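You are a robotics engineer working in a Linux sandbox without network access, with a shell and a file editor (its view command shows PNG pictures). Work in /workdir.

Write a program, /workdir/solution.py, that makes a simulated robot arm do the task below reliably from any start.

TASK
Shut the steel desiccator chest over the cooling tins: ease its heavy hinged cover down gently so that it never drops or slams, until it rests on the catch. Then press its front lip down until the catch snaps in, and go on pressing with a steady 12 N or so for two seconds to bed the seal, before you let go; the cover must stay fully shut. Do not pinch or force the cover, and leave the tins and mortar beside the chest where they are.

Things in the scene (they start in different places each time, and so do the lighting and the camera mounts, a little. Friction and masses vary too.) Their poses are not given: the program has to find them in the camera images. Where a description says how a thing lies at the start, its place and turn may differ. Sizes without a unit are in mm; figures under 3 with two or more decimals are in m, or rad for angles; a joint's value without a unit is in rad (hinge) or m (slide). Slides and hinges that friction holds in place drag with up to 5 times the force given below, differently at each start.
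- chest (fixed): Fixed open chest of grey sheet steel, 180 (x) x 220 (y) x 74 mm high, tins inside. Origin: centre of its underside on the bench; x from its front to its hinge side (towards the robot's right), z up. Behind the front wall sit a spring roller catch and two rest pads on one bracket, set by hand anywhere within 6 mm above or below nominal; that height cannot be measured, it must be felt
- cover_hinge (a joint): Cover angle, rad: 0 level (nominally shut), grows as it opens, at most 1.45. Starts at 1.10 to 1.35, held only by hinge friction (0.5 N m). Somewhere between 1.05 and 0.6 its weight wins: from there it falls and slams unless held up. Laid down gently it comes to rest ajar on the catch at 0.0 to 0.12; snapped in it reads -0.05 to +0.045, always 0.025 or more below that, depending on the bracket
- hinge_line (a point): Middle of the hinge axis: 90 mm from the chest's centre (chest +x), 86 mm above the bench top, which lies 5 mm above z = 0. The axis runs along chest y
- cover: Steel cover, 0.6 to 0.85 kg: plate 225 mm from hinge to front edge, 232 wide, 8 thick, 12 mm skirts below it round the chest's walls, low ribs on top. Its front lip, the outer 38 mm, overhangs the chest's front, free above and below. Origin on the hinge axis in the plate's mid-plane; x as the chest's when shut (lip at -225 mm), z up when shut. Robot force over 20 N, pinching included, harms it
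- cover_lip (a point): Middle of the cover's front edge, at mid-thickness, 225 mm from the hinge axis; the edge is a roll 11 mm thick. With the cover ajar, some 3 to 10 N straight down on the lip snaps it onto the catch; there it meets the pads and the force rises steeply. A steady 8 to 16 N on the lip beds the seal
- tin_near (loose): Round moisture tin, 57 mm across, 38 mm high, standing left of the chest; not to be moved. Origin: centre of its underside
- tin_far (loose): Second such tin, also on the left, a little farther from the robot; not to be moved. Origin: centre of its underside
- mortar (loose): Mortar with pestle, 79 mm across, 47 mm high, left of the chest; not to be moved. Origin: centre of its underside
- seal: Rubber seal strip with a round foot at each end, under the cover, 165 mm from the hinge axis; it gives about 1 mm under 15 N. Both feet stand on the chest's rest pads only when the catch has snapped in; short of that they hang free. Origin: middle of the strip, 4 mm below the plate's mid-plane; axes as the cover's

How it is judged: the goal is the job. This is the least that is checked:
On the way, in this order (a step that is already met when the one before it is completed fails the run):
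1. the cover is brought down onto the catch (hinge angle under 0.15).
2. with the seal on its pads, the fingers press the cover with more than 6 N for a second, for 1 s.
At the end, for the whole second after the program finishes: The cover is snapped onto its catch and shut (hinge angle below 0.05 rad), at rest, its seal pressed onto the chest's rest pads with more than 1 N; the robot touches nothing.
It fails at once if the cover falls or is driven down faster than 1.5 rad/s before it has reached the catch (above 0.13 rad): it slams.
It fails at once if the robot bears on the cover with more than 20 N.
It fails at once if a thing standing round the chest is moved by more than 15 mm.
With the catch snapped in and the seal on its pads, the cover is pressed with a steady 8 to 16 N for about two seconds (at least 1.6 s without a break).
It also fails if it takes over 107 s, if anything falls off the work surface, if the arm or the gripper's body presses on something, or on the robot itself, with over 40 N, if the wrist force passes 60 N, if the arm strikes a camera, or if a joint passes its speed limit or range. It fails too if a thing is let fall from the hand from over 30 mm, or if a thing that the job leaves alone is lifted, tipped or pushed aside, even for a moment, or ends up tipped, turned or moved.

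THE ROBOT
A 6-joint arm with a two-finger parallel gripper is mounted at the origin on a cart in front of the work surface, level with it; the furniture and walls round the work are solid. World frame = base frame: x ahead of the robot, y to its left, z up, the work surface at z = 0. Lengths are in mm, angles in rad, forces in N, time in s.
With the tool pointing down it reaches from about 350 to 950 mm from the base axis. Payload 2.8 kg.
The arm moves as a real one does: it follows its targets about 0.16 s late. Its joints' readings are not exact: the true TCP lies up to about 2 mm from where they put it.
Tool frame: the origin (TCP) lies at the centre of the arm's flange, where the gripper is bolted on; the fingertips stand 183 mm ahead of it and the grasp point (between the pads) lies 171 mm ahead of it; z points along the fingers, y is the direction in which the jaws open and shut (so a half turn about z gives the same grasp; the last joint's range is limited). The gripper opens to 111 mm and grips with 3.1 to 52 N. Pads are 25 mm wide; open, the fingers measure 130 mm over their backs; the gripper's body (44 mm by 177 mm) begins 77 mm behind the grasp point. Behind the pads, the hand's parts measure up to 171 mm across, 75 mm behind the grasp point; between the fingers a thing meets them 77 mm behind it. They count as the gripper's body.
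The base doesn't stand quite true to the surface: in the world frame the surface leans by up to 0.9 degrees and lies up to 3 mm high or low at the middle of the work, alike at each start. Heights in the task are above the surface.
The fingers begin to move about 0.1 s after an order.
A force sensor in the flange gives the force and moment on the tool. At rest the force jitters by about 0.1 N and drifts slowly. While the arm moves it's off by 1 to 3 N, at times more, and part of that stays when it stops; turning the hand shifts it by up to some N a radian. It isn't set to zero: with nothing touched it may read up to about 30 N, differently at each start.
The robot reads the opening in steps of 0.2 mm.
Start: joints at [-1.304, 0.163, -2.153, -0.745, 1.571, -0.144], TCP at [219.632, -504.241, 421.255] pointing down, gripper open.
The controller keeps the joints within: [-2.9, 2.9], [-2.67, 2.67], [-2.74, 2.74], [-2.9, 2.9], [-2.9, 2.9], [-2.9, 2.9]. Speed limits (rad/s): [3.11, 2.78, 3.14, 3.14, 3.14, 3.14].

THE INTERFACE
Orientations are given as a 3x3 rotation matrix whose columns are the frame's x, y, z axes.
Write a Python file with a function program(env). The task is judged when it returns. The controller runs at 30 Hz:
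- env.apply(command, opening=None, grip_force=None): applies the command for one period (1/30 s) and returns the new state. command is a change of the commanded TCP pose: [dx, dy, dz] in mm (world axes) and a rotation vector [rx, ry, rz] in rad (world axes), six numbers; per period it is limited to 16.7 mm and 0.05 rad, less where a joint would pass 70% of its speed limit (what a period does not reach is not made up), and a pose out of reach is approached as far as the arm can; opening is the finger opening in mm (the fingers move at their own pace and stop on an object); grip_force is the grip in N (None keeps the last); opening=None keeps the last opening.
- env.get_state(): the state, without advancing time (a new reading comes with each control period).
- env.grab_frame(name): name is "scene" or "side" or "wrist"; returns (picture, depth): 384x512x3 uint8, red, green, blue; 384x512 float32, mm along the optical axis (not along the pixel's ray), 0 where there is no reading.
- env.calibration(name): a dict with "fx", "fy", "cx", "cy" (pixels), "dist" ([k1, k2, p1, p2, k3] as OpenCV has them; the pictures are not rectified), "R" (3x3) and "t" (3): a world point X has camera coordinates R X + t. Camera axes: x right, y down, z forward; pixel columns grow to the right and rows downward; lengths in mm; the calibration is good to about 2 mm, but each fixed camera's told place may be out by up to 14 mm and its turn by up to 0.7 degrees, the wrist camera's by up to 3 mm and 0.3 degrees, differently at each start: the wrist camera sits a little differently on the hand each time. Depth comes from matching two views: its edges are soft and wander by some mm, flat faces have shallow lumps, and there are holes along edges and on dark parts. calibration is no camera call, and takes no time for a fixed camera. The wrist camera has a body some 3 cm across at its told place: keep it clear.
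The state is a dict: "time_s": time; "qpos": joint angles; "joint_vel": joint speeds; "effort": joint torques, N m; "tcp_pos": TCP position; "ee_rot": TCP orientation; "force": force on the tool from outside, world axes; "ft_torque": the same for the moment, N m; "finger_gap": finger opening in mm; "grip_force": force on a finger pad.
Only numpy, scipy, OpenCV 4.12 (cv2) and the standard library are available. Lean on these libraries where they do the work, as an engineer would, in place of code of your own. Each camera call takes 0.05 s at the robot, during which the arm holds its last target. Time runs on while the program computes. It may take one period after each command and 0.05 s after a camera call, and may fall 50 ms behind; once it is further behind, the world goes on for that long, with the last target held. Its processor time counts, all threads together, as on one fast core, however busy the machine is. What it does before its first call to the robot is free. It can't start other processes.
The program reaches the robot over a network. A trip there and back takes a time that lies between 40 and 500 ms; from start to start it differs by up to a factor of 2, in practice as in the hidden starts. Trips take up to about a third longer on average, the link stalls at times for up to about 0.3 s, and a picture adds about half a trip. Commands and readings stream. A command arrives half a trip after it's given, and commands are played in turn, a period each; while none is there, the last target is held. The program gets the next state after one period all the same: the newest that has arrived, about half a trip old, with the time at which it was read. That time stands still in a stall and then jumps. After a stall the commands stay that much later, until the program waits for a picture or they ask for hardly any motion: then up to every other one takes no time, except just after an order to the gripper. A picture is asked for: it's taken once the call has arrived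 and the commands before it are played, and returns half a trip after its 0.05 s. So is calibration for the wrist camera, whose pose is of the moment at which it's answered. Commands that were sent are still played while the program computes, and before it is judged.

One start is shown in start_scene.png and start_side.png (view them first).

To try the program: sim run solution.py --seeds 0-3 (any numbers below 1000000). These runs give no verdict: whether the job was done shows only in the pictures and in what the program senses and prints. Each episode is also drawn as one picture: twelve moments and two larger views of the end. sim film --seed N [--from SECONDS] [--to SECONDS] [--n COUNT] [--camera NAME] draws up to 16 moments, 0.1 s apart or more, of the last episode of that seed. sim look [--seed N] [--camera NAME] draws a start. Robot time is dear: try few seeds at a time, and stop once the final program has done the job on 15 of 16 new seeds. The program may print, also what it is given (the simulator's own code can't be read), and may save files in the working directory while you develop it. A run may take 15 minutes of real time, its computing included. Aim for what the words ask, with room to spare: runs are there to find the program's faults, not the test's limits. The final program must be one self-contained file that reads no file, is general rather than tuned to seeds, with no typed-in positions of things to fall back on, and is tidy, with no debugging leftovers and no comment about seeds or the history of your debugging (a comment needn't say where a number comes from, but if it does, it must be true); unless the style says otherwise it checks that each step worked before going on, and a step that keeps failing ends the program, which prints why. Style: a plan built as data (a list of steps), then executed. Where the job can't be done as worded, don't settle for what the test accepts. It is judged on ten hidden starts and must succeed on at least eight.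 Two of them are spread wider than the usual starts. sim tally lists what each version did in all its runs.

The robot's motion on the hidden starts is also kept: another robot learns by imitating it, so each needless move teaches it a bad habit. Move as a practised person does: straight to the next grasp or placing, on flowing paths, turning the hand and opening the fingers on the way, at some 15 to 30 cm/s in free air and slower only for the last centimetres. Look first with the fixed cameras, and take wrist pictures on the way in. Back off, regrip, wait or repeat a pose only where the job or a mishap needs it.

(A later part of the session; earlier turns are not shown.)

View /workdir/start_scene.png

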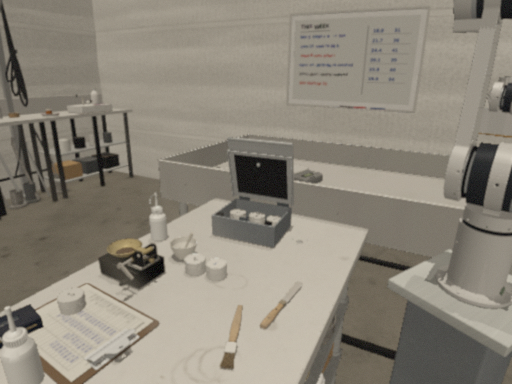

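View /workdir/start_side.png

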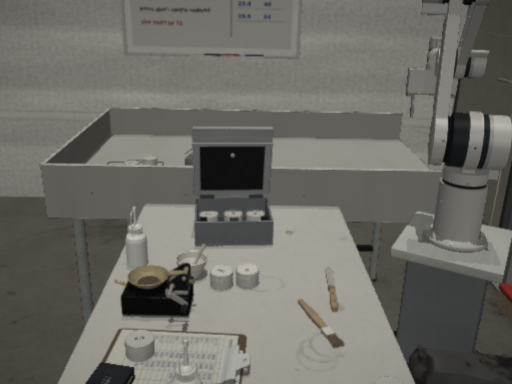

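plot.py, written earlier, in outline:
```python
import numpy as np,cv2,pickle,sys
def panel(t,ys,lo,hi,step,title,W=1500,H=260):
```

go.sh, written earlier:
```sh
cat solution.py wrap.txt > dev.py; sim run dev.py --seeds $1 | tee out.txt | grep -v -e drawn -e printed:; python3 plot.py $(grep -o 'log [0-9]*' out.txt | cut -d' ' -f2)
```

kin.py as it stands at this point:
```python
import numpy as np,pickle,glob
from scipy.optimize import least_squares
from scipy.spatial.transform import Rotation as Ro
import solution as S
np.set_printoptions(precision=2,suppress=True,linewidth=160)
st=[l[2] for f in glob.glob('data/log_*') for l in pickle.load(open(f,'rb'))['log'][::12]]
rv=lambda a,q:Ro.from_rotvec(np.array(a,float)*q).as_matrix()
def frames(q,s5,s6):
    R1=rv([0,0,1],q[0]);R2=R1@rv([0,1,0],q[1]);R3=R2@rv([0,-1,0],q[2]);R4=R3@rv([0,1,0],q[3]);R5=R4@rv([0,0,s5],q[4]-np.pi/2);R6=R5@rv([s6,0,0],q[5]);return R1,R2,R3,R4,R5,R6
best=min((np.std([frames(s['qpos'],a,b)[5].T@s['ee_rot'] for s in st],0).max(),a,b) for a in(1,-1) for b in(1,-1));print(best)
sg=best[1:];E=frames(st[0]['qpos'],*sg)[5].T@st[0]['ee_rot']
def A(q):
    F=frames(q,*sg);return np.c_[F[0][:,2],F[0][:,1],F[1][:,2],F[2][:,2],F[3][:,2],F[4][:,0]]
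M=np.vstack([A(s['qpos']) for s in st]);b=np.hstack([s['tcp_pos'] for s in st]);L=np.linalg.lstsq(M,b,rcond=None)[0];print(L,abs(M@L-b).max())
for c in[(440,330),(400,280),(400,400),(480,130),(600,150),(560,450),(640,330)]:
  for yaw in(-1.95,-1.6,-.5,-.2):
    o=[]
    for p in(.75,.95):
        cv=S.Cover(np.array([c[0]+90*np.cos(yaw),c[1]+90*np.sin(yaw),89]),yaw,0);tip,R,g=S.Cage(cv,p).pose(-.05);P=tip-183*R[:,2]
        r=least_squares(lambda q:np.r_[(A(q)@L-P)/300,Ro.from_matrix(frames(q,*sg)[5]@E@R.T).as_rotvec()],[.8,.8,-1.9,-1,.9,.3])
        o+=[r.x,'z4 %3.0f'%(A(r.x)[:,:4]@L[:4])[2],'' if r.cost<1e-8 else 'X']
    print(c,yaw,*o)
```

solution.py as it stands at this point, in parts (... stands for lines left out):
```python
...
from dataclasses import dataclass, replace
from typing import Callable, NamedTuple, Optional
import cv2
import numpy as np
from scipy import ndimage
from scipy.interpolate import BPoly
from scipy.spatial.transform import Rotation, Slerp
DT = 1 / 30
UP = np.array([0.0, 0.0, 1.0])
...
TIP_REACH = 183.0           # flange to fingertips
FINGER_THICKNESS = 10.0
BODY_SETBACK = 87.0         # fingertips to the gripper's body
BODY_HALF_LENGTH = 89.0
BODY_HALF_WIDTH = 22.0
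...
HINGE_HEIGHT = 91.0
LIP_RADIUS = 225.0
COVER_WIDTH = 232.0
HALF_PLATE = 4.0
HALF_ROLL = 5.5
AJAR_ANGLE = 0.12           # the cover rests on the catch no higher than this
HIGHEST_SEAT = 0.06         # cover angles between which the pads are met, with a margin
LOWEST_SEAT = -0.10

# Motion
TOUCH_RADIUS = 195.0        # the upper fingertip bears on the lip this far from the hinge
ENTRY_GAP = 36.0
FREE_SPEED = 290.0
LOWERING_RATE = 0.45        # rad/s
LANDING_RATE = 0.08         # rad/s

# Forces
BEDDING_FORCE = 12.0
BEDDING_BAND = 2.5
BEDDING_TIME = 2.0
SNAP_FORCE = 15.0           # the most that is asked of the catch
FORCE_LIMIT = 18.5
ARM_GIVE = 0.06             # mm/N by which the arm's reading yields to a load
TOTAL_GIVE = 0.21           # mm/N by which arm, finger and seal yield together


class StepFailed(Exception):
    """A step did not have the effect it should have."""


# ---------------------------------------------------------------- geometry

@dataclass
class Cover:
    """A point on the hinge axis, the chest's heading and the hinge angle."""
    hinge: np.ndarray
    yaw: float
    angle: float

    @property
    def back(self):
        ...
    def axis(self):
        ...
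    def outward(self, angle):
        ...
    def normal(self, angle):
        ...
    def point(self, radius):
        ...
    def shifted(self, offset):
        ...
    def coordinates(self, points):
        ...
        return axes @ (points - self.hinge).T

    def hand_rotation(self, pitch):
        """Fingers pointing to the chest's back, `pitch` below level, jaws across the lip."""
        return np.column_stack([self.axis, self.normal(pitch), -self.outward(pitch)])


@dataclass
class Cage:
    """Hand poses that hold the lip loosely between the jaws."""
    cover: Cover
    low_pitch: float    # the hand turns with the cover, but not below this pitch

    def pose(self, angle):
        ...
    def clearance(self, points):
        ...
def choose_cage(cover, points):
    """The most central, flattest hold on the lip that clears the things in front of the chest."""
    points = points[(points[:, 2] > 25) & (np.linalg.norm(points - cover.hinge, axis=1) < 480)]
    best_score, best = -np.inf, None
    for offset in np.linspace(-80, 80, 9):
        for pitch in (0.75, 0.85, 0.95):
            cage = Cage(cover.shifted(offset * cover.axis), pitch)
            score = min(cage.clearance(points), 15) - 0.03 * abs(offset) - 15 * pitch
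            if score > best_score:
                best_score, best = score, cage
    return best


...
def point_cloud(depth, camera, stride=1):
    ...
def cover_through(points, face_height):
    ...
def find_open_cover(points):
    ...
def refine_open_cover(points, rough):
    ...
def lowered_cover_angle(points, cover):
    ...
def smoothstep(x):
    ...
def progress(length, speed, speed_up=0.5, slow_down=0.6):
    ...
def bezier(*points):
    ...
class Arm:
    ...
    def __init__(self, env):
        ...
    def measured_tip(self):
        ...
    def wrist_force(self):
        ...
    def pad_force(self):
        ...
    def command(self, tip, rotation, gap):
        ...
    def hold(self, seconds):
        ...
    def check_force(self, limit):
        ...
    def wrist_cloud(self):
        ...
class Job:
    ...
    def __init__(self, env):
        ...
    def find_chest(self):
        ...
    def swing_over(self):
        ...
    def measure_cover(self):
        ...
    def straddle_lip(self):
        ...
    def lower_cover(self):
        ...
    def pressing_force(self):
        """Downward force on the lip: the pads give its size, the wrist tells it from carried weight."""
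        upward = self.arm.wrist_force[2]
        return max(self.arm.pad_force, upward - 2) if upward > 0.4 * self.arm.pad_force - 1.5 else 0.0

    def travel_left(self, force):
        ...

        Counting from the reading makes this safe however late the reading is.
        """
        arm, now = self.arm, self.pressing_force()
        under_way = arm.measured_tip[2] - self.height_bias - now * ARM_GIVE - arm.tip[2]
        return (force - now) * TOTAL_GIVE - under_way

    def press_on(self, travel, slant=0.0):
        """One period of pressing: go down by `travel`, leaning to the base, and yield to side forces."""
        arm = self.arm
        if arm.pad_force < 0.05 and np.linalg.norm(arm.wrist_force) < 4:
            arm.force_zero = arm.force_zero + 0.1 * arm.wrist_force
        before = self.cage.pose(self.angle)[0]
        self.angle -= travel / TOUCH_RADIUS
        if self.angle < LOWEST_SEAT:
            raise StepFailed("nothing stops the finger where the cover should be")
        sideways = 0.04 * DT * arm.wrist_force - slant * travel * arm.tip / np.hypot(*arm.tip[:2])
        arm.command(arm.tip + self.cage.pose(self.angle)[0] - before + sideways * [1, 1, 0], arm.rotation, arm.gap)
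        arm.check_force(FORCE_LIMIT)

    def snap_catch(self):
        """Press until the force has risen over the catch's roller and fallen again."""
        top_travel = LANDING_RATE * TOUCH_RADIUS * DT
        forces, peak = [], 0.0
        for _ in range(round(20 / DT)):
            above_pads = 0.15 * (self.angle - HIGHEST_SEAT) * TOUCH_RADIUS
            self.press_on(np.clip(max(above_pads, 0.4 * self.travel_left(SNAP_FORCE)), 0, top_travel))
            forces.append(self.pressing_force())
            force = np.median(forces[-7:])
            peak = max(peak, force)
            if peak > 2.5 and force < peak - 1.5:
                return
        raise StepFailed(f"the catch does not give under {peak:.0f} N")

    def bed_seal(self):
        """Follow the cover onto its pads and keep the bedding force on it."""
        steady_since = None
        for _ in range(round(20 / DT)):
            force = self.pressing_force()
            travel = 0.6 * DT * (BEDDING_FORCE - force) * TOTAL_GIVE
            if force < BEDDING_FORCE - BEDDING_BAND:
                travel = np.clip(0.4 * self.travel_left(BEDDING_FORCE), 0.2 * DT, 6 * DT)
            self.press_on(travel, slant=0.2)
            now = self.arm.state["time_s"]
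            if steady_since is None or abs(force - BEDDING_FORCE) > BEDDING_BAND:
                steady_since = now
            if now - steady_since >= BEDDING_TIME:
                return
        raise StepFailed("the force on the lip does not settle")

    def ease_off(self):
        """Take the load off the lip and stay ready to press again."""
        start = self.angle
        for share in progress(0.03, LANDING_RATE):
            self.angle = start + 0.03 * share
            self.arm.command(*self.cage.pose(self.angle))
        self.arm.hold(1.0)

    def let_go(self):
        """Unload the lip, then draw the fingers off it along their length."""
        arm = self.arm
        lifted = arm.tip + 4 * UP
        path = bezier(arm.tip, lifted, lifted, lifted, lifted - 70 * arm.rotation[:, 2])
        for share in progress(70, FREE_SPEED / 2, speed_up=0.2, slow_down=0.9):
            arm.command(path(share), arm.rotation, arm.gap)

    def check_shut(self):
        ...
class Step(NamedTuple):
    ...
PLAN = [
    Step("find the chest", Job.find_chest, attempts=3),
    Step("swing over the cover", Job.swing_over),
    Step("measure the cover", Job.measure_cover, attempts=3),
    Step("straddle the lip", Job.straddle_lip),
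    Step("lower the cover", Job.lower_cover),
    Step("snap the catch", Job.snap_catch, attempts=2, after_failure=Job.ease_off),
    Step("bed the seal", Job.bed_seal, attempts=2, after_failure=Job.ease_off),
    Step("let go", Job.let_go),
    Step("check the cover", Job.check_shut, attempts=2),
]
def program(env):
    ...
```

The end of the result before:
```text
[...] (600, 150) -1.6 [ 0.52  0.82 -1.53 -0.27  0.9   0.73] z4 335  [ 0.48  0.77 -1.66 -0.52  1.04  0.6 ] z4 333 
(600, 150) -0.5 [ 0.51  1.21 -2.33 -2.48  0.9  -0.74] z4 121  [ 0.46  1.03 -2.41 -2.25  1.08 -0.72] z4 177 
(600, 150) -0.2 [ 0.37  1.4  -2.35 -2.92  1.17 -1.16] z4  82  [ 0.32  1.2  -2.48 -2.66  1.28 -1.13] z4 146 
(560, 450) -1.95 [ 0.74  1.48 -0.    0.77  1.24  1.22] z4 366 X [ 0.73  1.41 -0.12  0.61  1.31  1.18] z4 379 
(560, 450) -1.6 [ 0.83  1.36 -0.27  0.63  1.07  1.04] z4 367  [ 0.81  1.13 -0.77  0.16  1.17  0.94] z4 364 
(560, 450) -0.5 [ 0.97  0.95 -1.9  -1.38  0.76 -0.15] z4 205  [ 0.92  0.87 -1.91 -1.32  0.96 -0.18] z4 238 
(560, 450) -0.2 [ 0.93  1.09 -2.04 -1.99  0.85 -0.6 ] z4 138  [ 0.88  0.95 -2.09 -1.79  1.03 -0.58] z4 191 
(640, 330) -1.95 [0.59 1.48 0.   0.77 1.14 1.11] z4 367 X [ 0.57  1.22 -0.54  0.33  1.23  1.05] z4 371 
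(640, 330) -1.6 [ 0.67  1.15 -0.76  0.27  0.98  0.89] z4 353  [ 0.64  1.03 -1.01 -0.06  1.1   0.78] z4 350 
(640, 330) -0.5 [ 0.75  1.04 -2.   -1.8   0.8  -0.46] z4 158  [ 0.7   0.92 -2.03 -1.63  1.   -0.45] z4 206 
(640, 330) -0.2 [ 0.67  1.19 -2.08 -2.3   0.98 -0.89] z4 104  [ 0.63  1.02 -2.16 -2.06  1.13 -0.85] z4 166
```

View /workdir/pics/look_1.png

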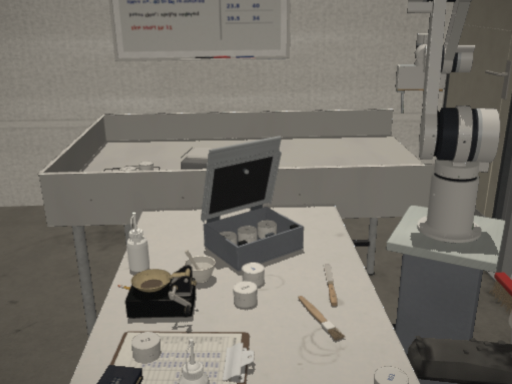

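```bash
cd /workdir; for i in $(seq 10 57); do sim look --seed $i --camera side >/dev/null; done; python3 -c "
import cv2,numpy as np
I=[]
for i in range(10,58):
    m=cv2.imread(f'pics/look_{i}.png')[105:325,110:350].copy();cv2.putText(m,str(i),(3,16),0,.6,(0,255,255),2);I.append(m)
cv2.imwrite('b.png',np.vstack([np.hstack(I[k:k+8]) for k in range(0,48,8)]))"
```

View /workdir/b.png

```text
[ WARN:0@0.294] global loadsave.cpp:275 findDecoder imread_('pics/look_50.png'): can't open/read file: check file path/integrity
Traceback (most recent call last):
  File "<string>", line 5, in <module>
    m=cv2.imread(f'pics/look_{i}.png')[105:325,110:350].copy();cv2.putText(m,str(i),(3,16),0,.6,(0,255,255),2);I.append(m)
      ~~~~~~~~~~~~~~~~~~~~~~~~~~~~~~~~^^^^^^^^^^^^^^^^^
TypeError: 'NoneType' object is not subscriptable
```

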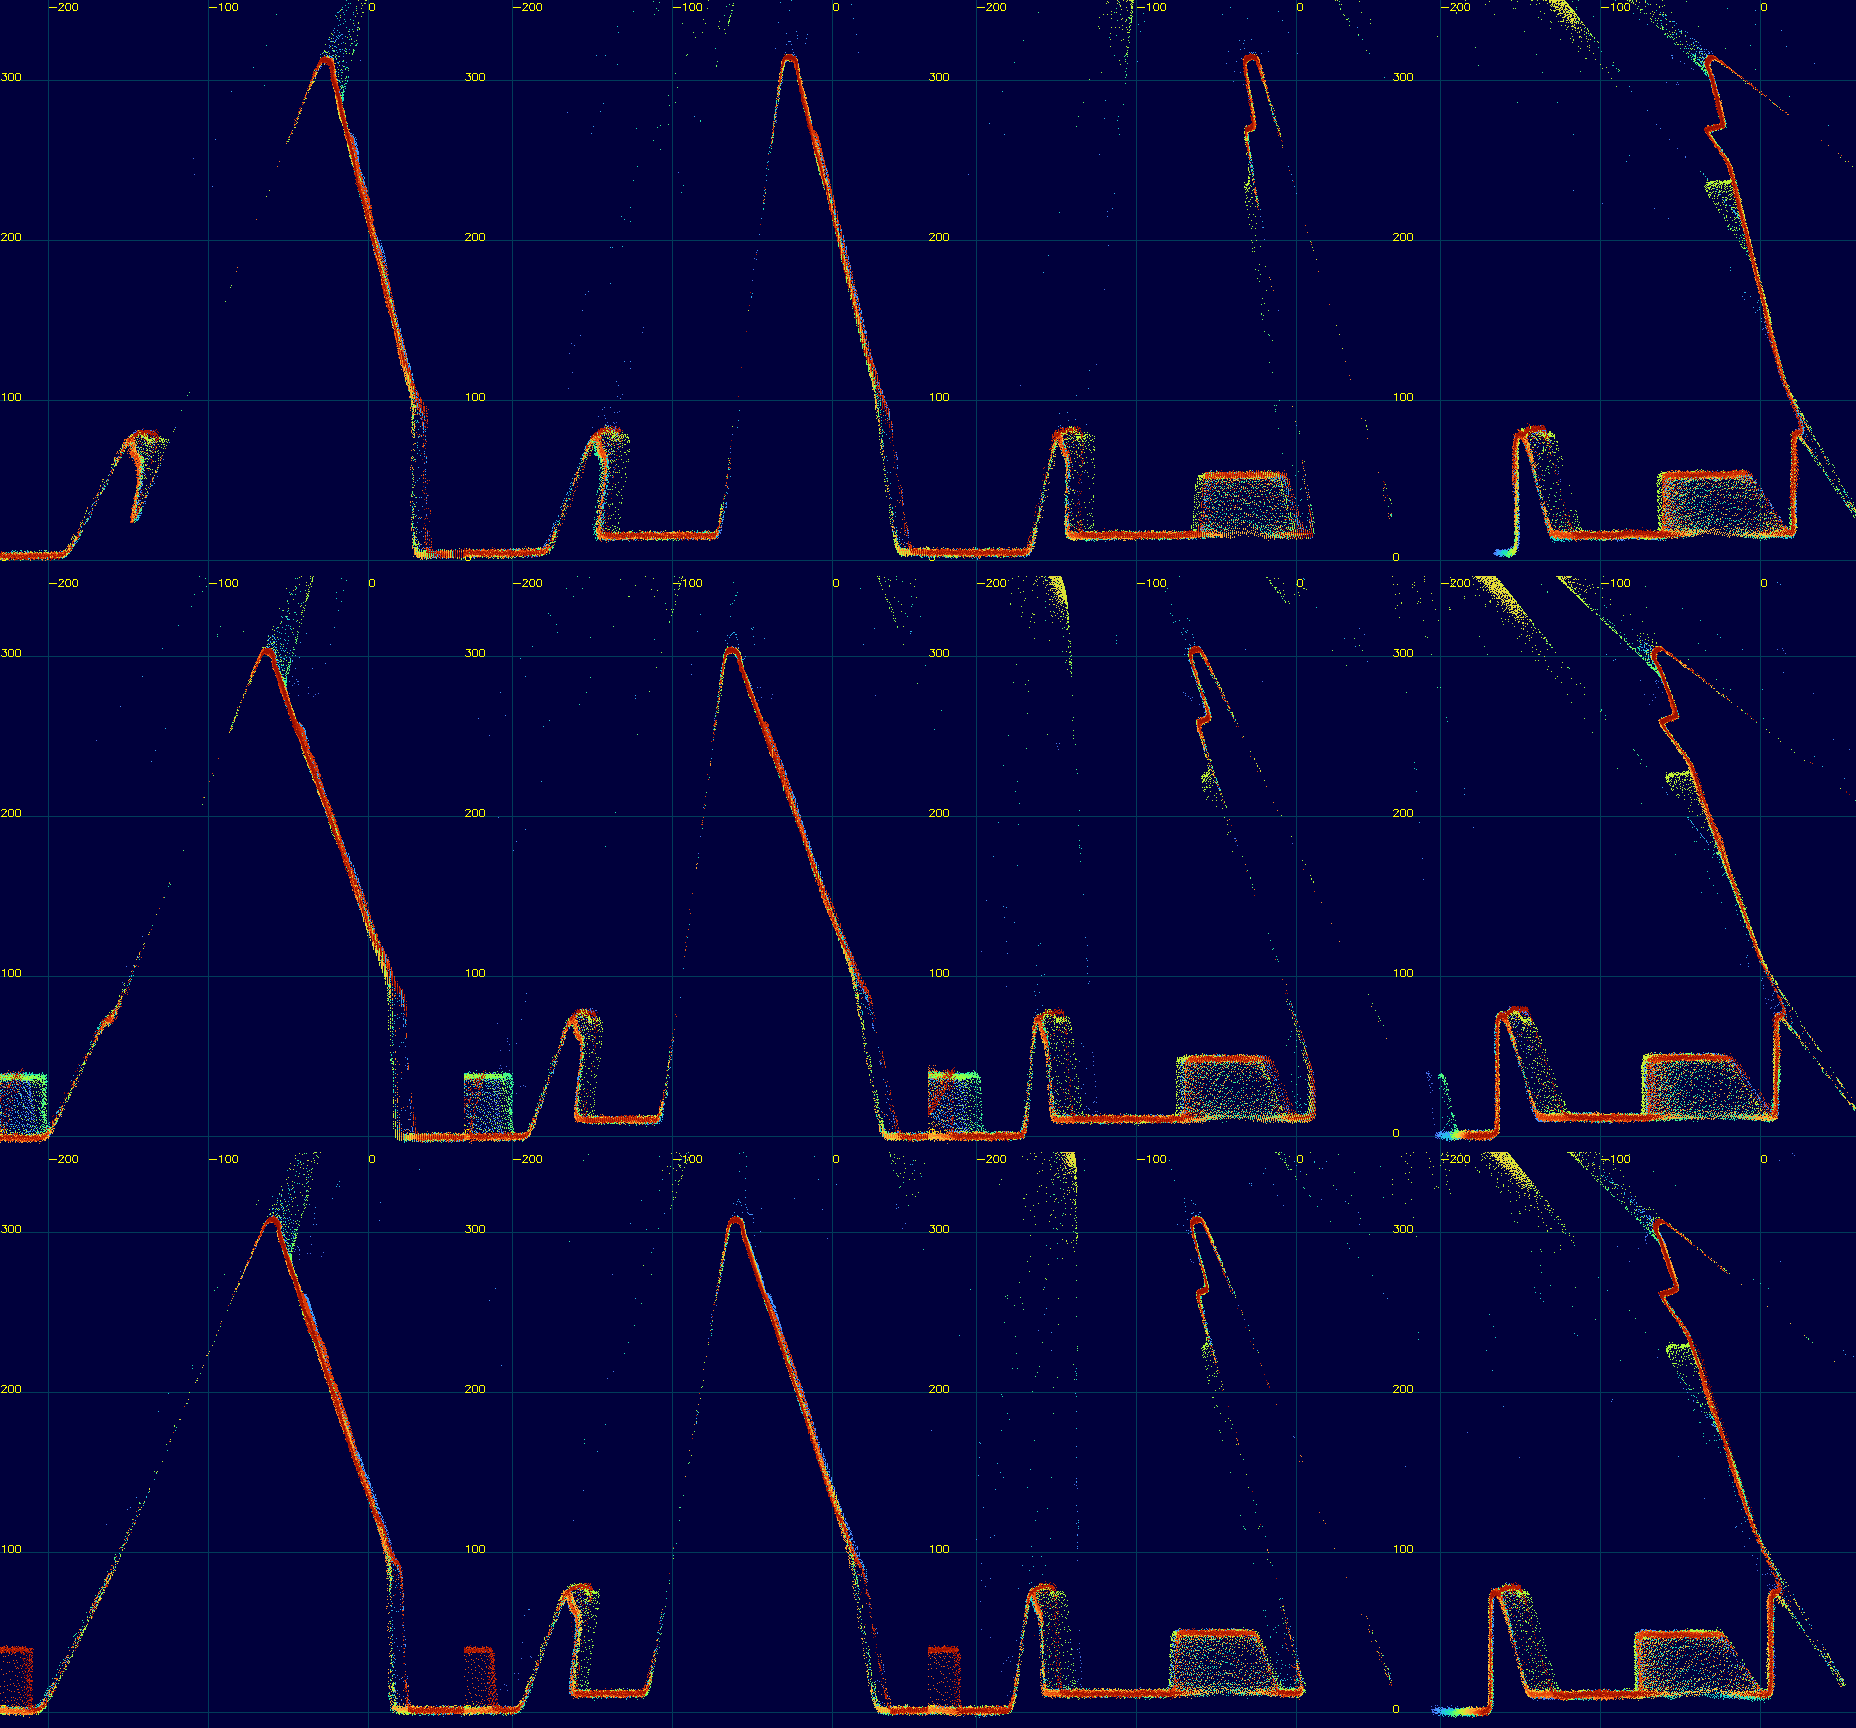

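```bash
cd /workdir; ls -tr pics | tr '\n' ' '; python3 -c "
import cv2,numpy as np,glob,os
I=[]
for f in sorted(glob.glob('pics/look_*'),key=os.path.getmtime)[1:]:
    m=cv2.imread(f)[105:325,110:350].copy();cv2.putText(m,str(10+len(I)),(3,16),0,.6,(0,255,255),2);I.append(m)
print(len(I))
cv2.imwrite('b.png',np.vstack([np.hstack(I[k:k+8]) for k in range(0,len(I)-7,8)]))"
```

View /workdir/b.png

```text
look_1.png film_9_2.png film_9_3.png film_9_4.png film_11_2.png film_11_3.png part_0_3.png film_14_2.png film_14_3.png film_14_4.png look_2.png look_3.png look_4.png look_5.png look_6.png look_7.png look_8.png look_9.png look_10.png look_11.png look_12.png look_13.png look_14.png look_15.png look_16.png look_17.png look_18.png look_19.png look_20.png look_21.png look_22.png look_23.png look_24.png look_25.png look_26.png look_27.png look_28.png look_29.png look_30.png look_31.png look_32.png look_33.png look_34.png look_35.png look_36.png look_37.png look_38.png look_39.png look_40.png look_41.png look_42.png look_43.png look_44.png look_45.png look_46.png look_47.png look_48.png look_49.png 48
```

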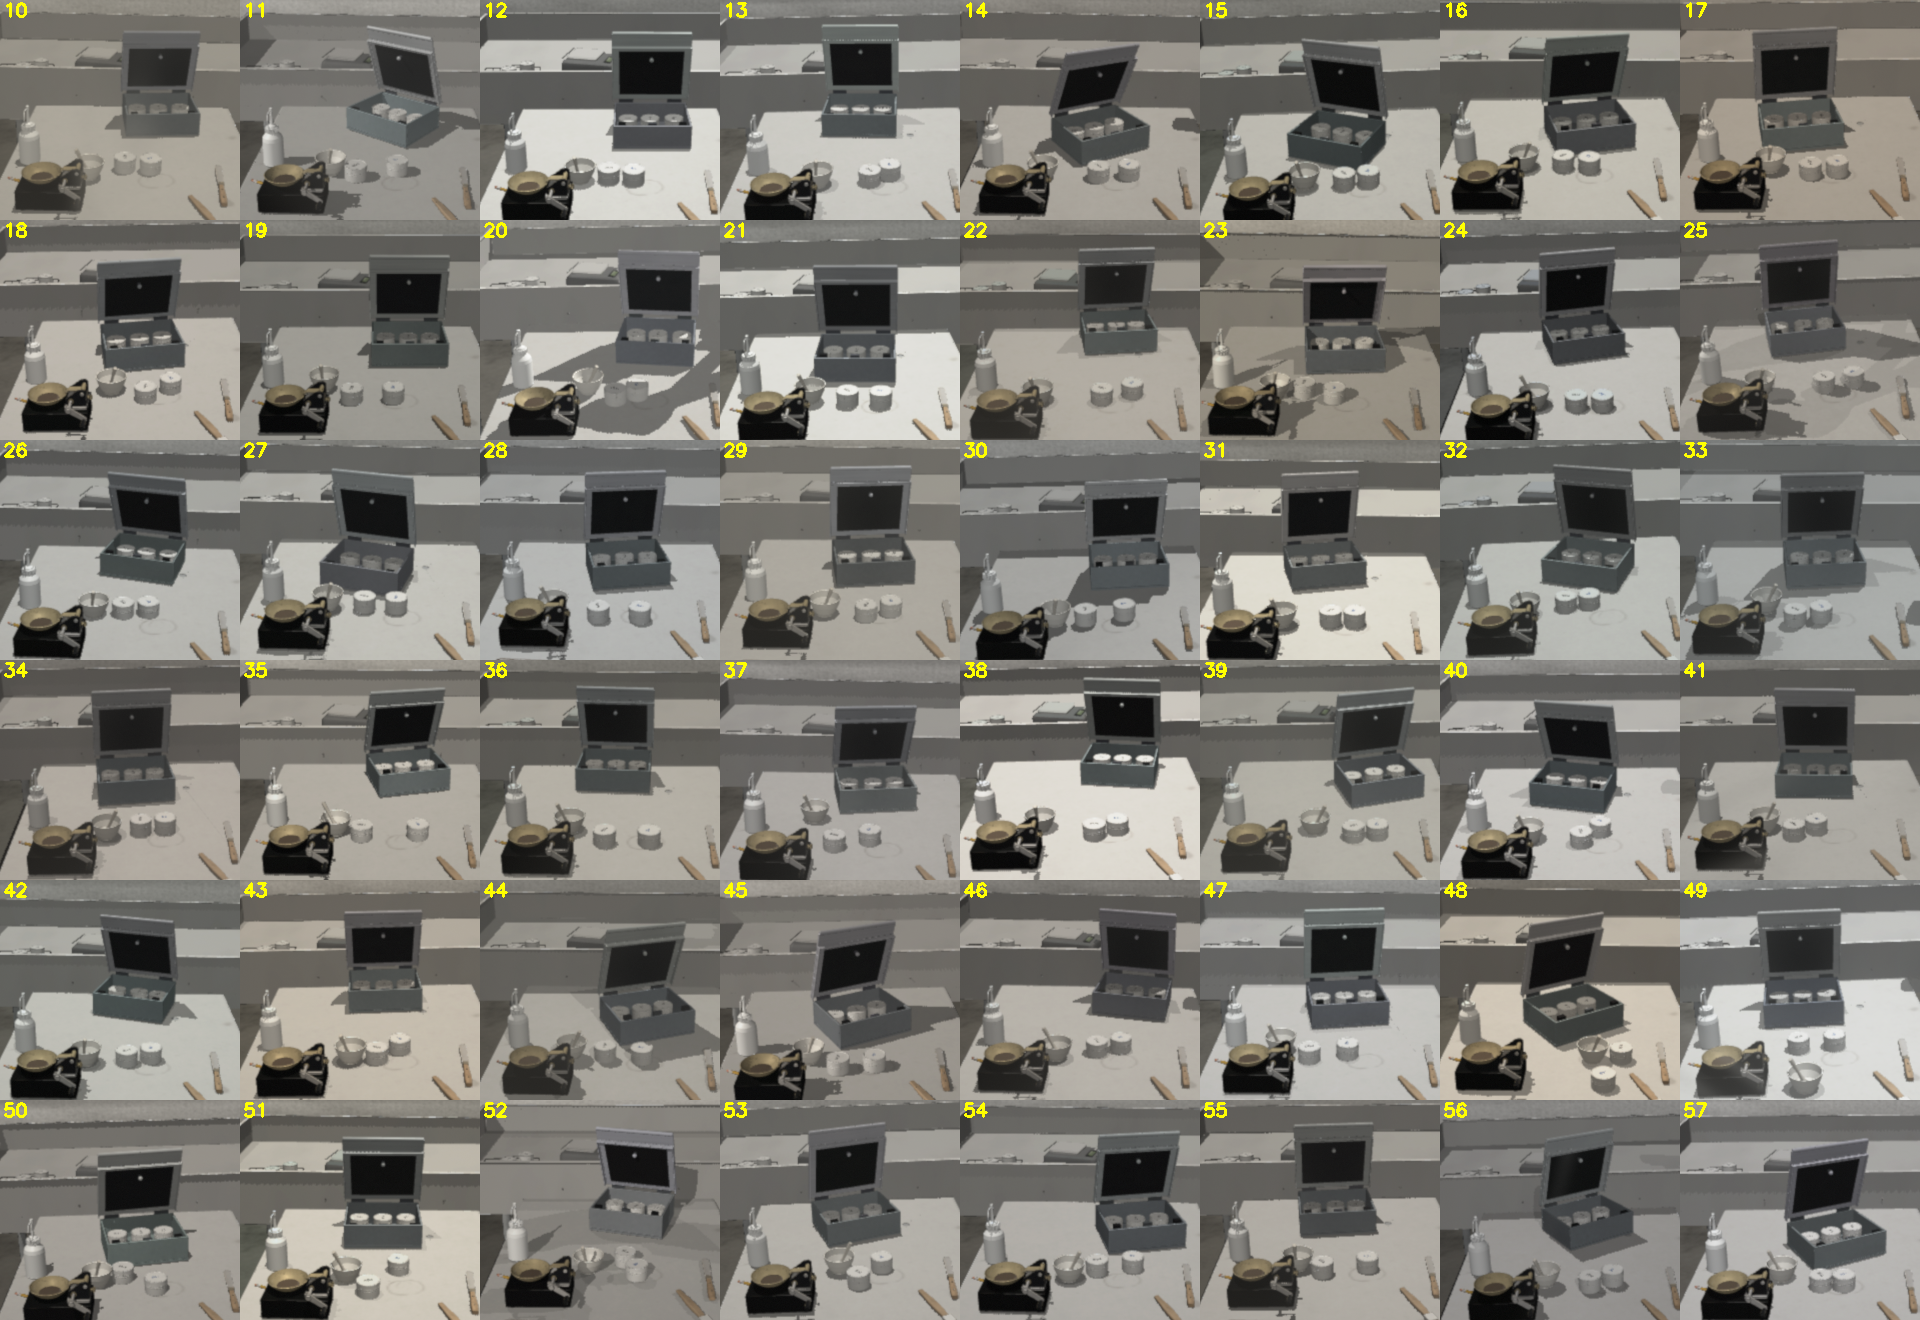

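```bash
cd /workdir; cat > ed.py <<'E'
s=open('solution.py').read()
def rep(a,b):
    global s
    assert s.count(a)==1,a
    s=s.replace(a,b)
rep('''# Hand
''','''# Arm, as fitted to its joint and TCP readings
SHOULDER_HEIGHT = 297.4
SHOULDER_OFFSET = 79.1
UPPER_ARM = 416.2
FOREARM = 350.6
WRIST_LINK = 219.2
FLANGE_OFFSET = 49.1

# Hand
''')
rep('''ENTRY_GAP = 36.0
''','''ENTRY_GAP = 36.0
WITHDRAWAL = 50.0
''')
rep('''@dataclass
class Cage:''','''def joint_margin(tip, rotation):
    """How far the elbow and the joint after it stay from their limits, and the elbow from straight."""
    wrist = tip - (TIP_REACH + FLANGE_OFFSET) * rotation[:, 2]
    bearing = np.arctan2(wrist[1], wrist[0]) - np.arcsin(min(SHOULDER_OFFSET / np.hypot(*wrist[:2]), 1))
    ahead = np.array([np.cos(bearing), np.sin(bearing), 0.0])
    rise = np.arctan2(rotation[:, 2] @ ahead, -rotation[2, 2])
    out = wrist @ ahead - WRIST_LINK * np.cos(rise)
    up = wrist[2] - WRIST_LINK * np.sin(rise) - SHOULDER_HEIGHT
    cosine = (out ** 2 + up ** 2 - UPPER_ARM ** 2 - FOREARM ** 2) / (2 * UPPER_ARM * FOREARM)
    elbow = np.arccos(np.clip(cosine, -1, 1))
    shoulder = np.arctan2(out, up) - np.arctan2(FOREARM * np.sin(elbow), UPPER_ARM + FOREARM * np.cos(elbow))
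    return min(elbow - 0.2, 2.74 - elbow, 2.9 - abs(np.pi / 2 - rise - shoulder - elbow))


@dataclass
class Cage:''')
rep('''hold on the lip that clears the things in front of the chest.''','''hold on the lip that suits the arm and clears the things on the bench.''')
rep('''            score = min(cage.clearance(points), 15) - 0.03 * abs(offset) - 15 * pitch
''','''            tip, rotation, _ = cage.pose(0.0)
            margin = joint_margin(tip - WITHDRAWAL * rotation[:, 2], rotation)
            score = min(cage.clearance(points), 15) + 40 * min(margin, 0.3) - 0.03 * abs(offset) - 15 * pitch
''')
rep('''def press_on(self, travel, slant=0.0):
        """One period of pressing: go down by `travel`, leaning to the base, and yield to side forces."""''','''def press_on(self, travel, slant=0.0):
        """One period of pressing: go down by `travel`, and aside by `slant` for each mm of it."""''')
rep('''        sideways = 0.04 * DT * arm.wrist_force - slant * travel * arm.tip / np.hypot(*arm.tip[:2])
        arm.command(arm.tip + self.cage.pose(self.angle)[0] - before + sideways * [1, 1, 0], arm.rotation, arm.gap)
''','''        arm.command(arm.tip + self.cage.pose(self.angle)[0] - before + slant * travel, arm.rotation, arm.gap)
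''')
rep('''            self.press_on(np.clip(max(above_pads, 0.4 * self.travel_left(SNAP_FORCE)), 0, top_travel))
''','''            by_feel = np.clip(0.4 * self.travel_left(SNAP_FORCE), 0, FEELING_SPEED * DT)
            self.press_on(max(min(above_pads, top_travel), by_feel))
''')
rep('''LANDING_RATE = 0.08         # rad/s
''','''LANDING_RATE = 0.08         # rad/s
FEELING_SPEED = 4.0
''')
rep('''        steady_since = None
''','''        # Under load the fingertip would skid away from the base and towards the hinge: lean against that.
        from_base = self.arm.tip * [1, 1, 0] / np.hypot(*self.arm.tip[:2])
        slant = -0.3 * from_base - 0.2 * self.cover.back
        steady_since = None
''')
rep('''            travel = 0.6 * DT * (BEDDING_FORCE - force) * TOTAL_GIVE
''','''            travel = 0.5 * DT * (BEDDING_FORCE - force) * TOTAL_GIVE
''')
rep('''0.2 * DT, 6 * DT)
            self.press_on(travel, slant=0.2)''','''0.3 * DT, FEELING_SPEED * DT)
            self.press_on(travel, slant)''')
rep('lifted - 70 * arm','lifted - WITHDRAWAL * arm');rep('progress(70,','progress(WITHDRAWAL,')
open('solution.py','w').write(s)
E
grep -q joint_margin solution.py || python3 ed.py; sh go.sh 3,11,27,39,48,56
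```

View /workdir/a.png

```text
seed 3: ran (31.62 s)
  peaks (forces smoothed over 0.04 s; joint_speed as a share of its limit): {'wrist_N': 15.53, 'joint_speed': 0.23}
    [513.1 272.   89.5] yaw -0.51 ang 1.24 pitch 0.75 bias 0.49 clear inf
    snap the catch t 15.7 a 0.023 
    bed the seal t 28.0 a -0.040 [ 1.03  0.85 -2.43 -1.75  0.75 -0.04]
    The cover is shut at -0.012 rad.
    log 583843
seed 11: ran (23.22 s)
  peaks (forces smoothed over 0.04 s; joint_speed as a share of its limit): {'wrist_N': 11.8, 'joint_speed': 0.17}
    [514.8 165.2  87.6] yaw -1.68 ang 1.25 pitch 0.75 bias 0.40 clear 63
    snap the catch t 14.2 a 0.015 
    bed the seal t 19.9 a -0.039 [ 0.67  0.85 -1.36  0.01  1.02  0.97]
    The cover is shut at -0.016 rad.
    log 579303
seed 27: ran (23.48 s)
  peaks (forces smoothed over 0.04 s; joint_speed as a share of its limit): {'wrist_N': 11.01, 'joint_speed': 0.14}
    [559.8 293.9  88.8] yaw -1.35 ang 1.24 pitch 0.75 bias 0.75 clear 21
    snap the catch t 15.4 a -0.001 
    bed the seal t 20.3 a -0.052 [ 0.85  0.93 -1.24 -0.04  0.94  0.82]
    The cover is shut at -0.023 rad.
    log 589863
seed 39: ran (24.67 s)
  peaks (forces smoothed over 0.04 s; joint_speed as a share of its limit): {'wrist_N': 11.88, 'joint_speed': 0.21}
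    [501.1 203.2  89. ] yaw -0.76 ang 1.23 pitch 0.75 bias 0.40 clear inf
    snap the catch t 12.0 a 0.057 
    bed the seal t 21.3 a -0.006 [ 0.96  0.67 -2.37 -1.31  0.76  0.23]
    The cover is shut at 0.019 rad.
    log 587716
seed 48: ran (29.45 s)
  peaks (forces smoothed over 0.04 s; joint_speed as a share of its limit): {'wrist_N': 14.58, 'joint_speed': 0.2}
    [582.8 360.6  90.2] yaw -0.47 ang 1.27 pitch 0.75 bias 0.64 clear 17
    snap the catch t 13.3 a 0.056 
    bed the seal t 26.1 a -0.014 [ 1.01  0.87 -2.15 -1.56  0.75 -0.14]
    The cover is shut at 0.005 rad.
    log 582328
seed 56: ran (34.18 s)
  peaks (forces smoothed over 0.04 s; joint_speed as a share of its limit): {'wrist_N': 14.76, 'joint_speed': 0.24}
    [634.2 222.5  88.7] yaw -0.53 ang 1.28 pitch 0.75 bias 0.69 clear inf
    snap the catch t 15.7 a 0.022 
    bed the seal t 30.5 a -0.047 [ 0.78  1.02 -2.29 -2.02  0.78 -0.38]
    The cover is shut at -0.017 rad.
    log 584114
6 run
```

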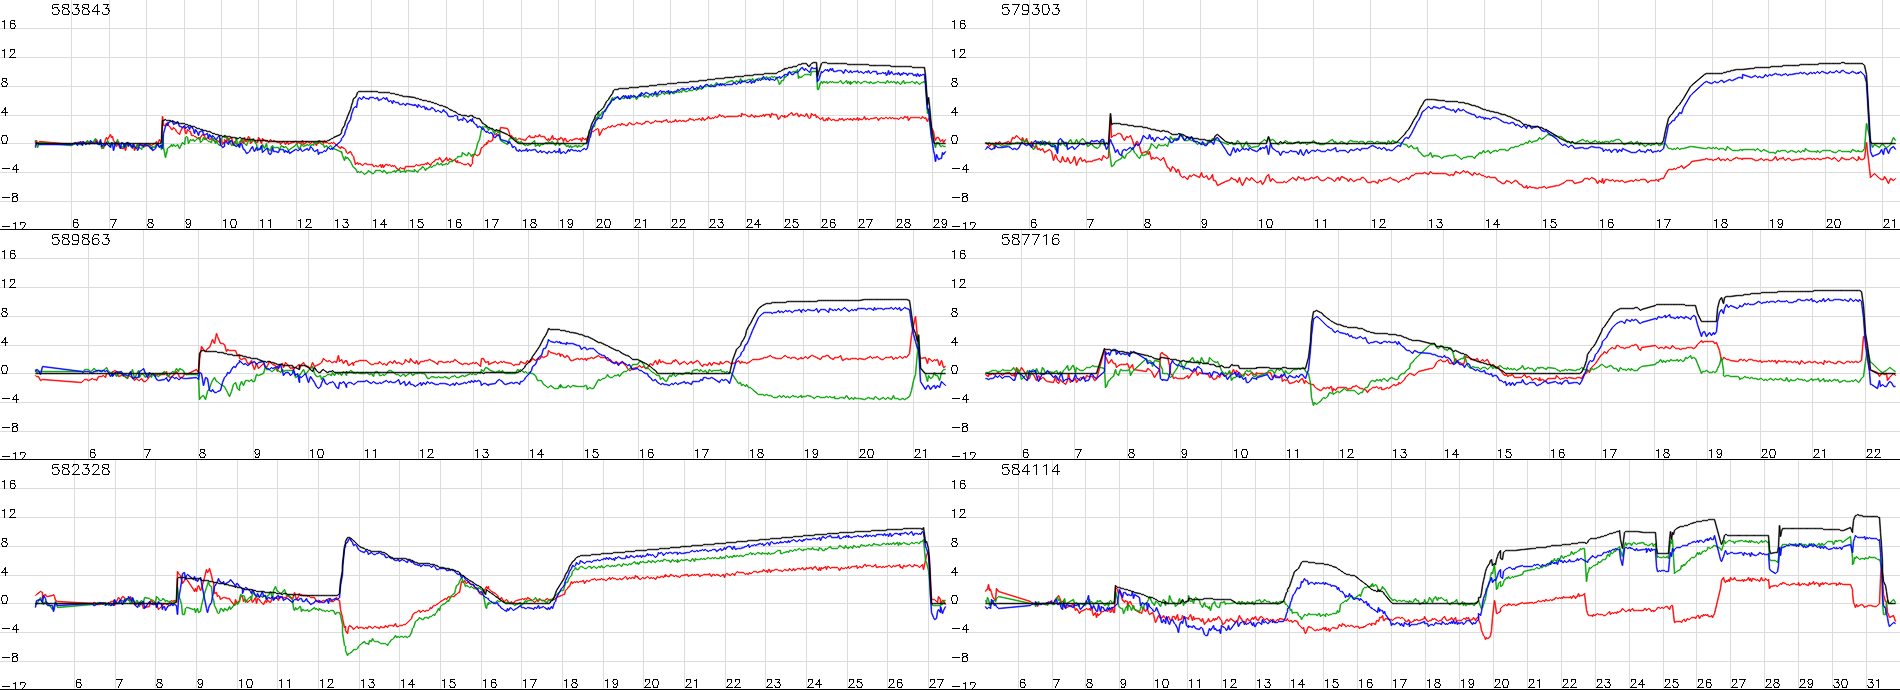

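```bash
cd /workdir; sed '/^for c in/,$d' kin.py > kin0.py; cat > stiff.py <<'E'
from kin0 import *
from plot import panel
import cv2
from scipy.optimize import nnls
def fk(q): return A(q)@L,frames(q,*sg)[5]@E
def tip(q,g): p,R=fk(q);return p+R@[0,g/2,183]
rows=[];rhs=[];JT=[];keep=[]
for f in sorted(glob.glob('data/log_*')):
    d=pickle.load(open(f,'rb'));Lg=d['log'];g=lambda n:np.array([l[2][n] for l in Lg]);pf=2*g('grip_force');F=g('force');q=g('qpos');gap=g('finger_gap')[-1]
    P=d['s0']['tcp_pos']+np.cumsum([l[0][:3] for l in Lg],0);R=Ro.from_matrix(d['s0']['ee_rot'])
    for l in Lg:R=Ro.from_rotvec(l[0][3:])*R
    R=R.as_matrix();e=len(Lg)-42;c=np.nonzero(pf[:e]<.05)[0][-1];F0=F[c-12:c].mean(0)
    cmd=P+R@[0,gap/2,183];cmd=cmd+[0.04,-.15,0.62]
    J=np.array([(tip(q[e]+1e-5*v,gap)-tip(q[e],gap))/1e-5 for v in np.eye(6)]).T
    Fe=F[e:e+12].mean(0)-F0;zc=tip(q[c],gap)[2];i=np.argmin(abs(cmd[:e,2]-zc))
    dc=cmd[e]-cmd[i];dm=tip(q[e+6],gap)-tip(q[c],gap)
    qc=least_squares(lambda x:np.r_[(fk(x)[0]-P[e]-[0.04,-.15,.62])/300,Ro.from_matrix(fk(x)[1]@R.T).as_rotvec()],q[e]).x
    B=rv([0,0,1],q[e,0]).T
    print(f[-10:-4],'F',B@Fe,'dcmd',B@dc,'dmeas',B@dm,'tau',J.T@Fe/1e3,'err',(q[e+6]-qc)*1e3)
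    J=B@J;Fe=B@Fe;rows.append(np.c_[J*(J.T@Fe)/1e6,[0,0,Fe[2]],Fe]);rhs.append(-B@dc);keep.append(J)
x,r=nnls(np.vstack(rows),np.hstack(rhs));print(x,r/np.sqrt(3*len(rhs)))
for J,a,b in zip(keep,rows,rhs): print((J*x[:6]/1e6)@J[2]+[0,0,x[6]+x[7]],a@x-b)
E
python3 stiff.py
```

```text
(np.float64(2.4158294321551867e-16), 1, 1)
[297.42  79.14 416.15 350.59 219.18  49.08] 6.821210263296962e-13
563557 F [-3.21  5.2  12.65] dcmd [-0.92  0.44 -2.62] dmeas [ 0.1  -0.06 -1.56] tau [ 3.11 -7.56  2.87 -0.81 -0.83  0.09] err [-0.09 -0.39  0.43 -3.53 -1.61 -1.44]
579303 F [-2.79 -1.44 10.98] dcmd [-0.47  0.43 -2.81] dmeas [ 0.09  0.05 -1.65] tau [-1.07 -6.46  2.26  0.25 -1.2   0.02] err [-0.27 -1.22  0.11 -0.9  -2.3  -0.52]
582328 F [ 8.23 -4.01 10.24] dcmd [-1.56  1.3  -4.91] dmeas [-0.26  0.2  -1.95] tau [-1.55 -7.77  6.7  -3.41 -2.27 -0.14] err [-0.54  0.1   1.88 -6.98 -4.48 -2.07]
582947 F [-3.6   5.38 10.61] dcmd [-1.02  0.56 -2.83] dmeas [ 0.05 -0.08 -1.43] tau [ 3.53 -6.64  2.39 -0.78 -0.28  0.1 ] err [-0.36 -0.57  0.67 -3.39 -1.64 -1.19]
583843 F [ 8.9  -2.68 10.66] dcmd [-1.24  1.02 -4.13] dmeas [-0.78  0.25 -1.87] tau [-0.39 -7.07  6.18 -3.61 -2.27 -0.16] err [-0.26  0.03  0.91 -6.21 -3.93 -1.93]
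584114 F [ 7.52 -1.38 10.8 ] dcmd [-1.75  1.15 -5.08] dmeas [-0.14  0.08 -1.74] tau [-0.04 -7.56  5.39 -3.43 -1.67 -0.12] err [-0.61 -0.96  2.89 -6.43 -3.54 -1.92]
587716 F [-1.69 -1.95 11.52] dcmd [-0.81  0.86 -3.13] dmeas [ 0.07  0.16 -1.93] tau [-1.11 -5.2   1.66 -1.87 -2.28  0.02] err [-0.91  0.69  0.46 -5.74 -2.19 -1.64]
589863 F [-3.53  1.59  9.84] dcmd [-0.57  0.49 -2.93] dmeas [ 0.1  -0.03 -1.53] tau [ 0.88 -6.17  2.    0.14 -0.67  0.07] err [-0.73 -1.62 -0.05 -1.7  -1.43 -0.72]
[0.   0.47 0.   1.6  2.87 0.   0.   0.02] 0.3178465760474747
[ 0.14 -0.07  0.32] [0.22 0.18 0.59]
[ 0.11 -0.06  0.26] [ 0.27 -0.27 -0.19]
[ 0.09 -0.08  0.38] [-0.08  0.25  0.04]
[ 0.14 -0.07  0.35] [-0.13  0.54 -0.04]
[ 0.09 -0.08  0.32] [0.42 0.01 0.3 ]
[ 0.07 -0.07  0.36] [-0.59  0.39 -0.56]
[ 0.12 -0.08  0.29] [ 0.38 -0.15  0.11]
[ 0.13 -0.06  0.32] [ 0.06  0.18 -0.37]
```

```bash
cd /workdir; head -5 ed.py > ed2.py; cat >> ed2.py <<'E'
a=s.index('    def bed_seal');b=s.index('    def ease_off')
s=s[:a]+'''    def bedding_slant(self):
        """The lean that keeps the loaded fingertip from skidding away from the base and towards the hinge.

        The arm flexes outward less when the hand points away from the base.
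        """
        from_base = self.arm.tip * [1, 1, 0] / np.hypot(*self.arm.tip[:2])
        pointing_away = self.cover.back @ from_base
        across = self.cover.back - pointing_away * from_base
        return -np.interp(pointing_away, [-0.1, 0.25], [0.33, 0.18]) * from_base - 0.16 * across

    def bed_seal(self):
        """Follow the cover onto its pads, then keep still at the bedding force: creeping joints jerk."""
        slant, steady_since = self.bedding_slant(), None
        for _ in range(round(25 / DT)):
            shortfall = BEDDING_FORCE - self.pressing_force()
            if shortfall > 1.8:
                travel = np.clip(0.4 * self.travel_left(BEDDING_FORCE), TRIM_SPEED * DT, FEELING_SPEED * DT)
            else:
                travel = -TRIM_SPEED * DT if shortfall < -1.8 else 0.0
            self.press_on(travel, slant)
            now = self.arm.state["time_s"]
            if abs(shortfall) > BEDDING_BAND:
                steady_since = None
            elif steady_since is None:
                steady_since = now
            elif now - steady_since >= BEDDING_TIME - RELEASE_DELAY:
                return
        raise StepFailed("the force on the lip does not settle")

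'''+s[b:]
rep('FEELING_SPEED = 4.0\n','FEELING_SPEED = 4.0\nTRIM_SPEED = 0.55\nRELEASE_DELAY = 0.2         # the least time from a reading to the arm\'s answer\n')
rep('BEDDING_BAND = 2.5','BEDDING_BAND = 3.0')
rep('LANDING_RATE = 0.08','LANDING_RATE = 0.06')
rep('np.linalg.norm(arm.wrist_force) < 4:','arm.wrist_force[2] < 6:')
rep('''        upward = self.arm.wrist_force[2]
        return max(self.arm.pad_force, upward - 2) if upward > 0.4 * self.arm.pad_force - 1.5 else 0.0
''','''        pad, upward = self.arm.pad_force, self.arm.wrist_force[2]
        return max(pad, upward - 6) if upward > 0.4 * pad - 3 else 0.0
''')
open('solution.py','w').write(s)
E
grep -q bedding_slant solution.py || python3 ed2.py; sh go.sh 2,3,15,39,48,56
```

View /workdir/a.png

```text
seed 2: ran (24.77 s)
  peaks (forces smoothed over 0.04 s; joint_speed as a share of its limit): {'wrist_N': 14.22, 'joint_speed': 0.15}
    [601.6 176.4  89.1] yaw -1.29 ang 1.33 pitch 0.75 bias 0.70 clear inf
    snap the catch t 15.3 a 0.029 
    bed the seal t 21.2 a -0.033 [ 0.72  0.79 -1.63 -0.43  0.85  0.6 ]
    The cover is shut at 0.000 rad.
    log 563557
seed 3: ran (26.89 s)
  peaks (forces smoothed over 0.04 s; joint_speed as a share of its limit): {'wrist_N': 11.69, 'joint_speed': 0.23}
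    [513.1 272.   89.5] yaw -0.51 ang 1.24 pitch 0.75 bias 0.49 clear inf
    snap the catch t 16.2 a 0.024 
    bed the seal t 23.2 a -0.036 [ 1.03  0.85 -2.43 -1.75  0.75 -0.05]
    The cover is shut at -0.023 rad.
    log 583843
seed 15: ran (26.63 s)
  peaks (forces smoothed over 0.04 s; joint_speed as a share of its limit): {'wrist_N': 11.99, 'joint_speed': 0.15}
    [461.2 290.7  92.4] yaw -1.51 ang 1.29 pitch 0.75 bias 0.98 clear 24
    snap the catch t 17.2 a 0.000 
    bed the seal t 22.9 a -0.054 [ 0.89  0.89 -1.25  0.1   1.05  1.02]
    The cover is shut at -0.032 rad.
    log 557818
seed 39: ran (23.26 s)
  peaks (forces smoothed over 0.04 s; joint_speed as a share of its limit): {'wrist_N': 11.4, 'joint_speed': 0.21}
    [501.1 203.2  89. ] yaw -0.76 ang 1.23 pitch 0.75 bias 0.40 clear inf
    snap the catch t 12.6 a 0.055 
    bed the seal t 19.8 a -0.006 [ 0.96  0.67 -2.37 -1.31  0.76  0.23]
    The cover is shut at 0.022 rad.
    log 587716
seed 48: ran (24.56 s)
  peaks (forces smoothed over 0.04 s; joint_speed as a share of its limit): {'wrist_N': 12.63, 'joint_speed': 0.2}
    [582.8 360.6  90.2] yaw -0.47 ang 1.27 pitch 0.75 bias 0.64 clear 17
    snap the catch t 13.7 a 0.056 
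    bed the seal t 21.3 a -0.008 [ 1.    0.87 -2.15 -1.55  0.75 -0.14]
    The cover is shut at 0.005 rad.
    log 582328
seed 56: ran (26.76 s)
  peaks (forces smoothed over 0.04 s; joint_speed as a share of its limit): {'wrist_N': 11.48, 'joint_speed': 0.24}
    [634.2 222.5  88.7] yaw -0.53 ang 1.28 pitch 0.75 bias 0.69 clear inf
    snap the catch t 16.2 a 0.021 
    bed the seal t 23.0 a -0.040 [ 0.78  1.01 -2.29 -2.01  0.78 -0.38]
    The cover is shut at -0.013 rad.
    log 584114
6 run
```

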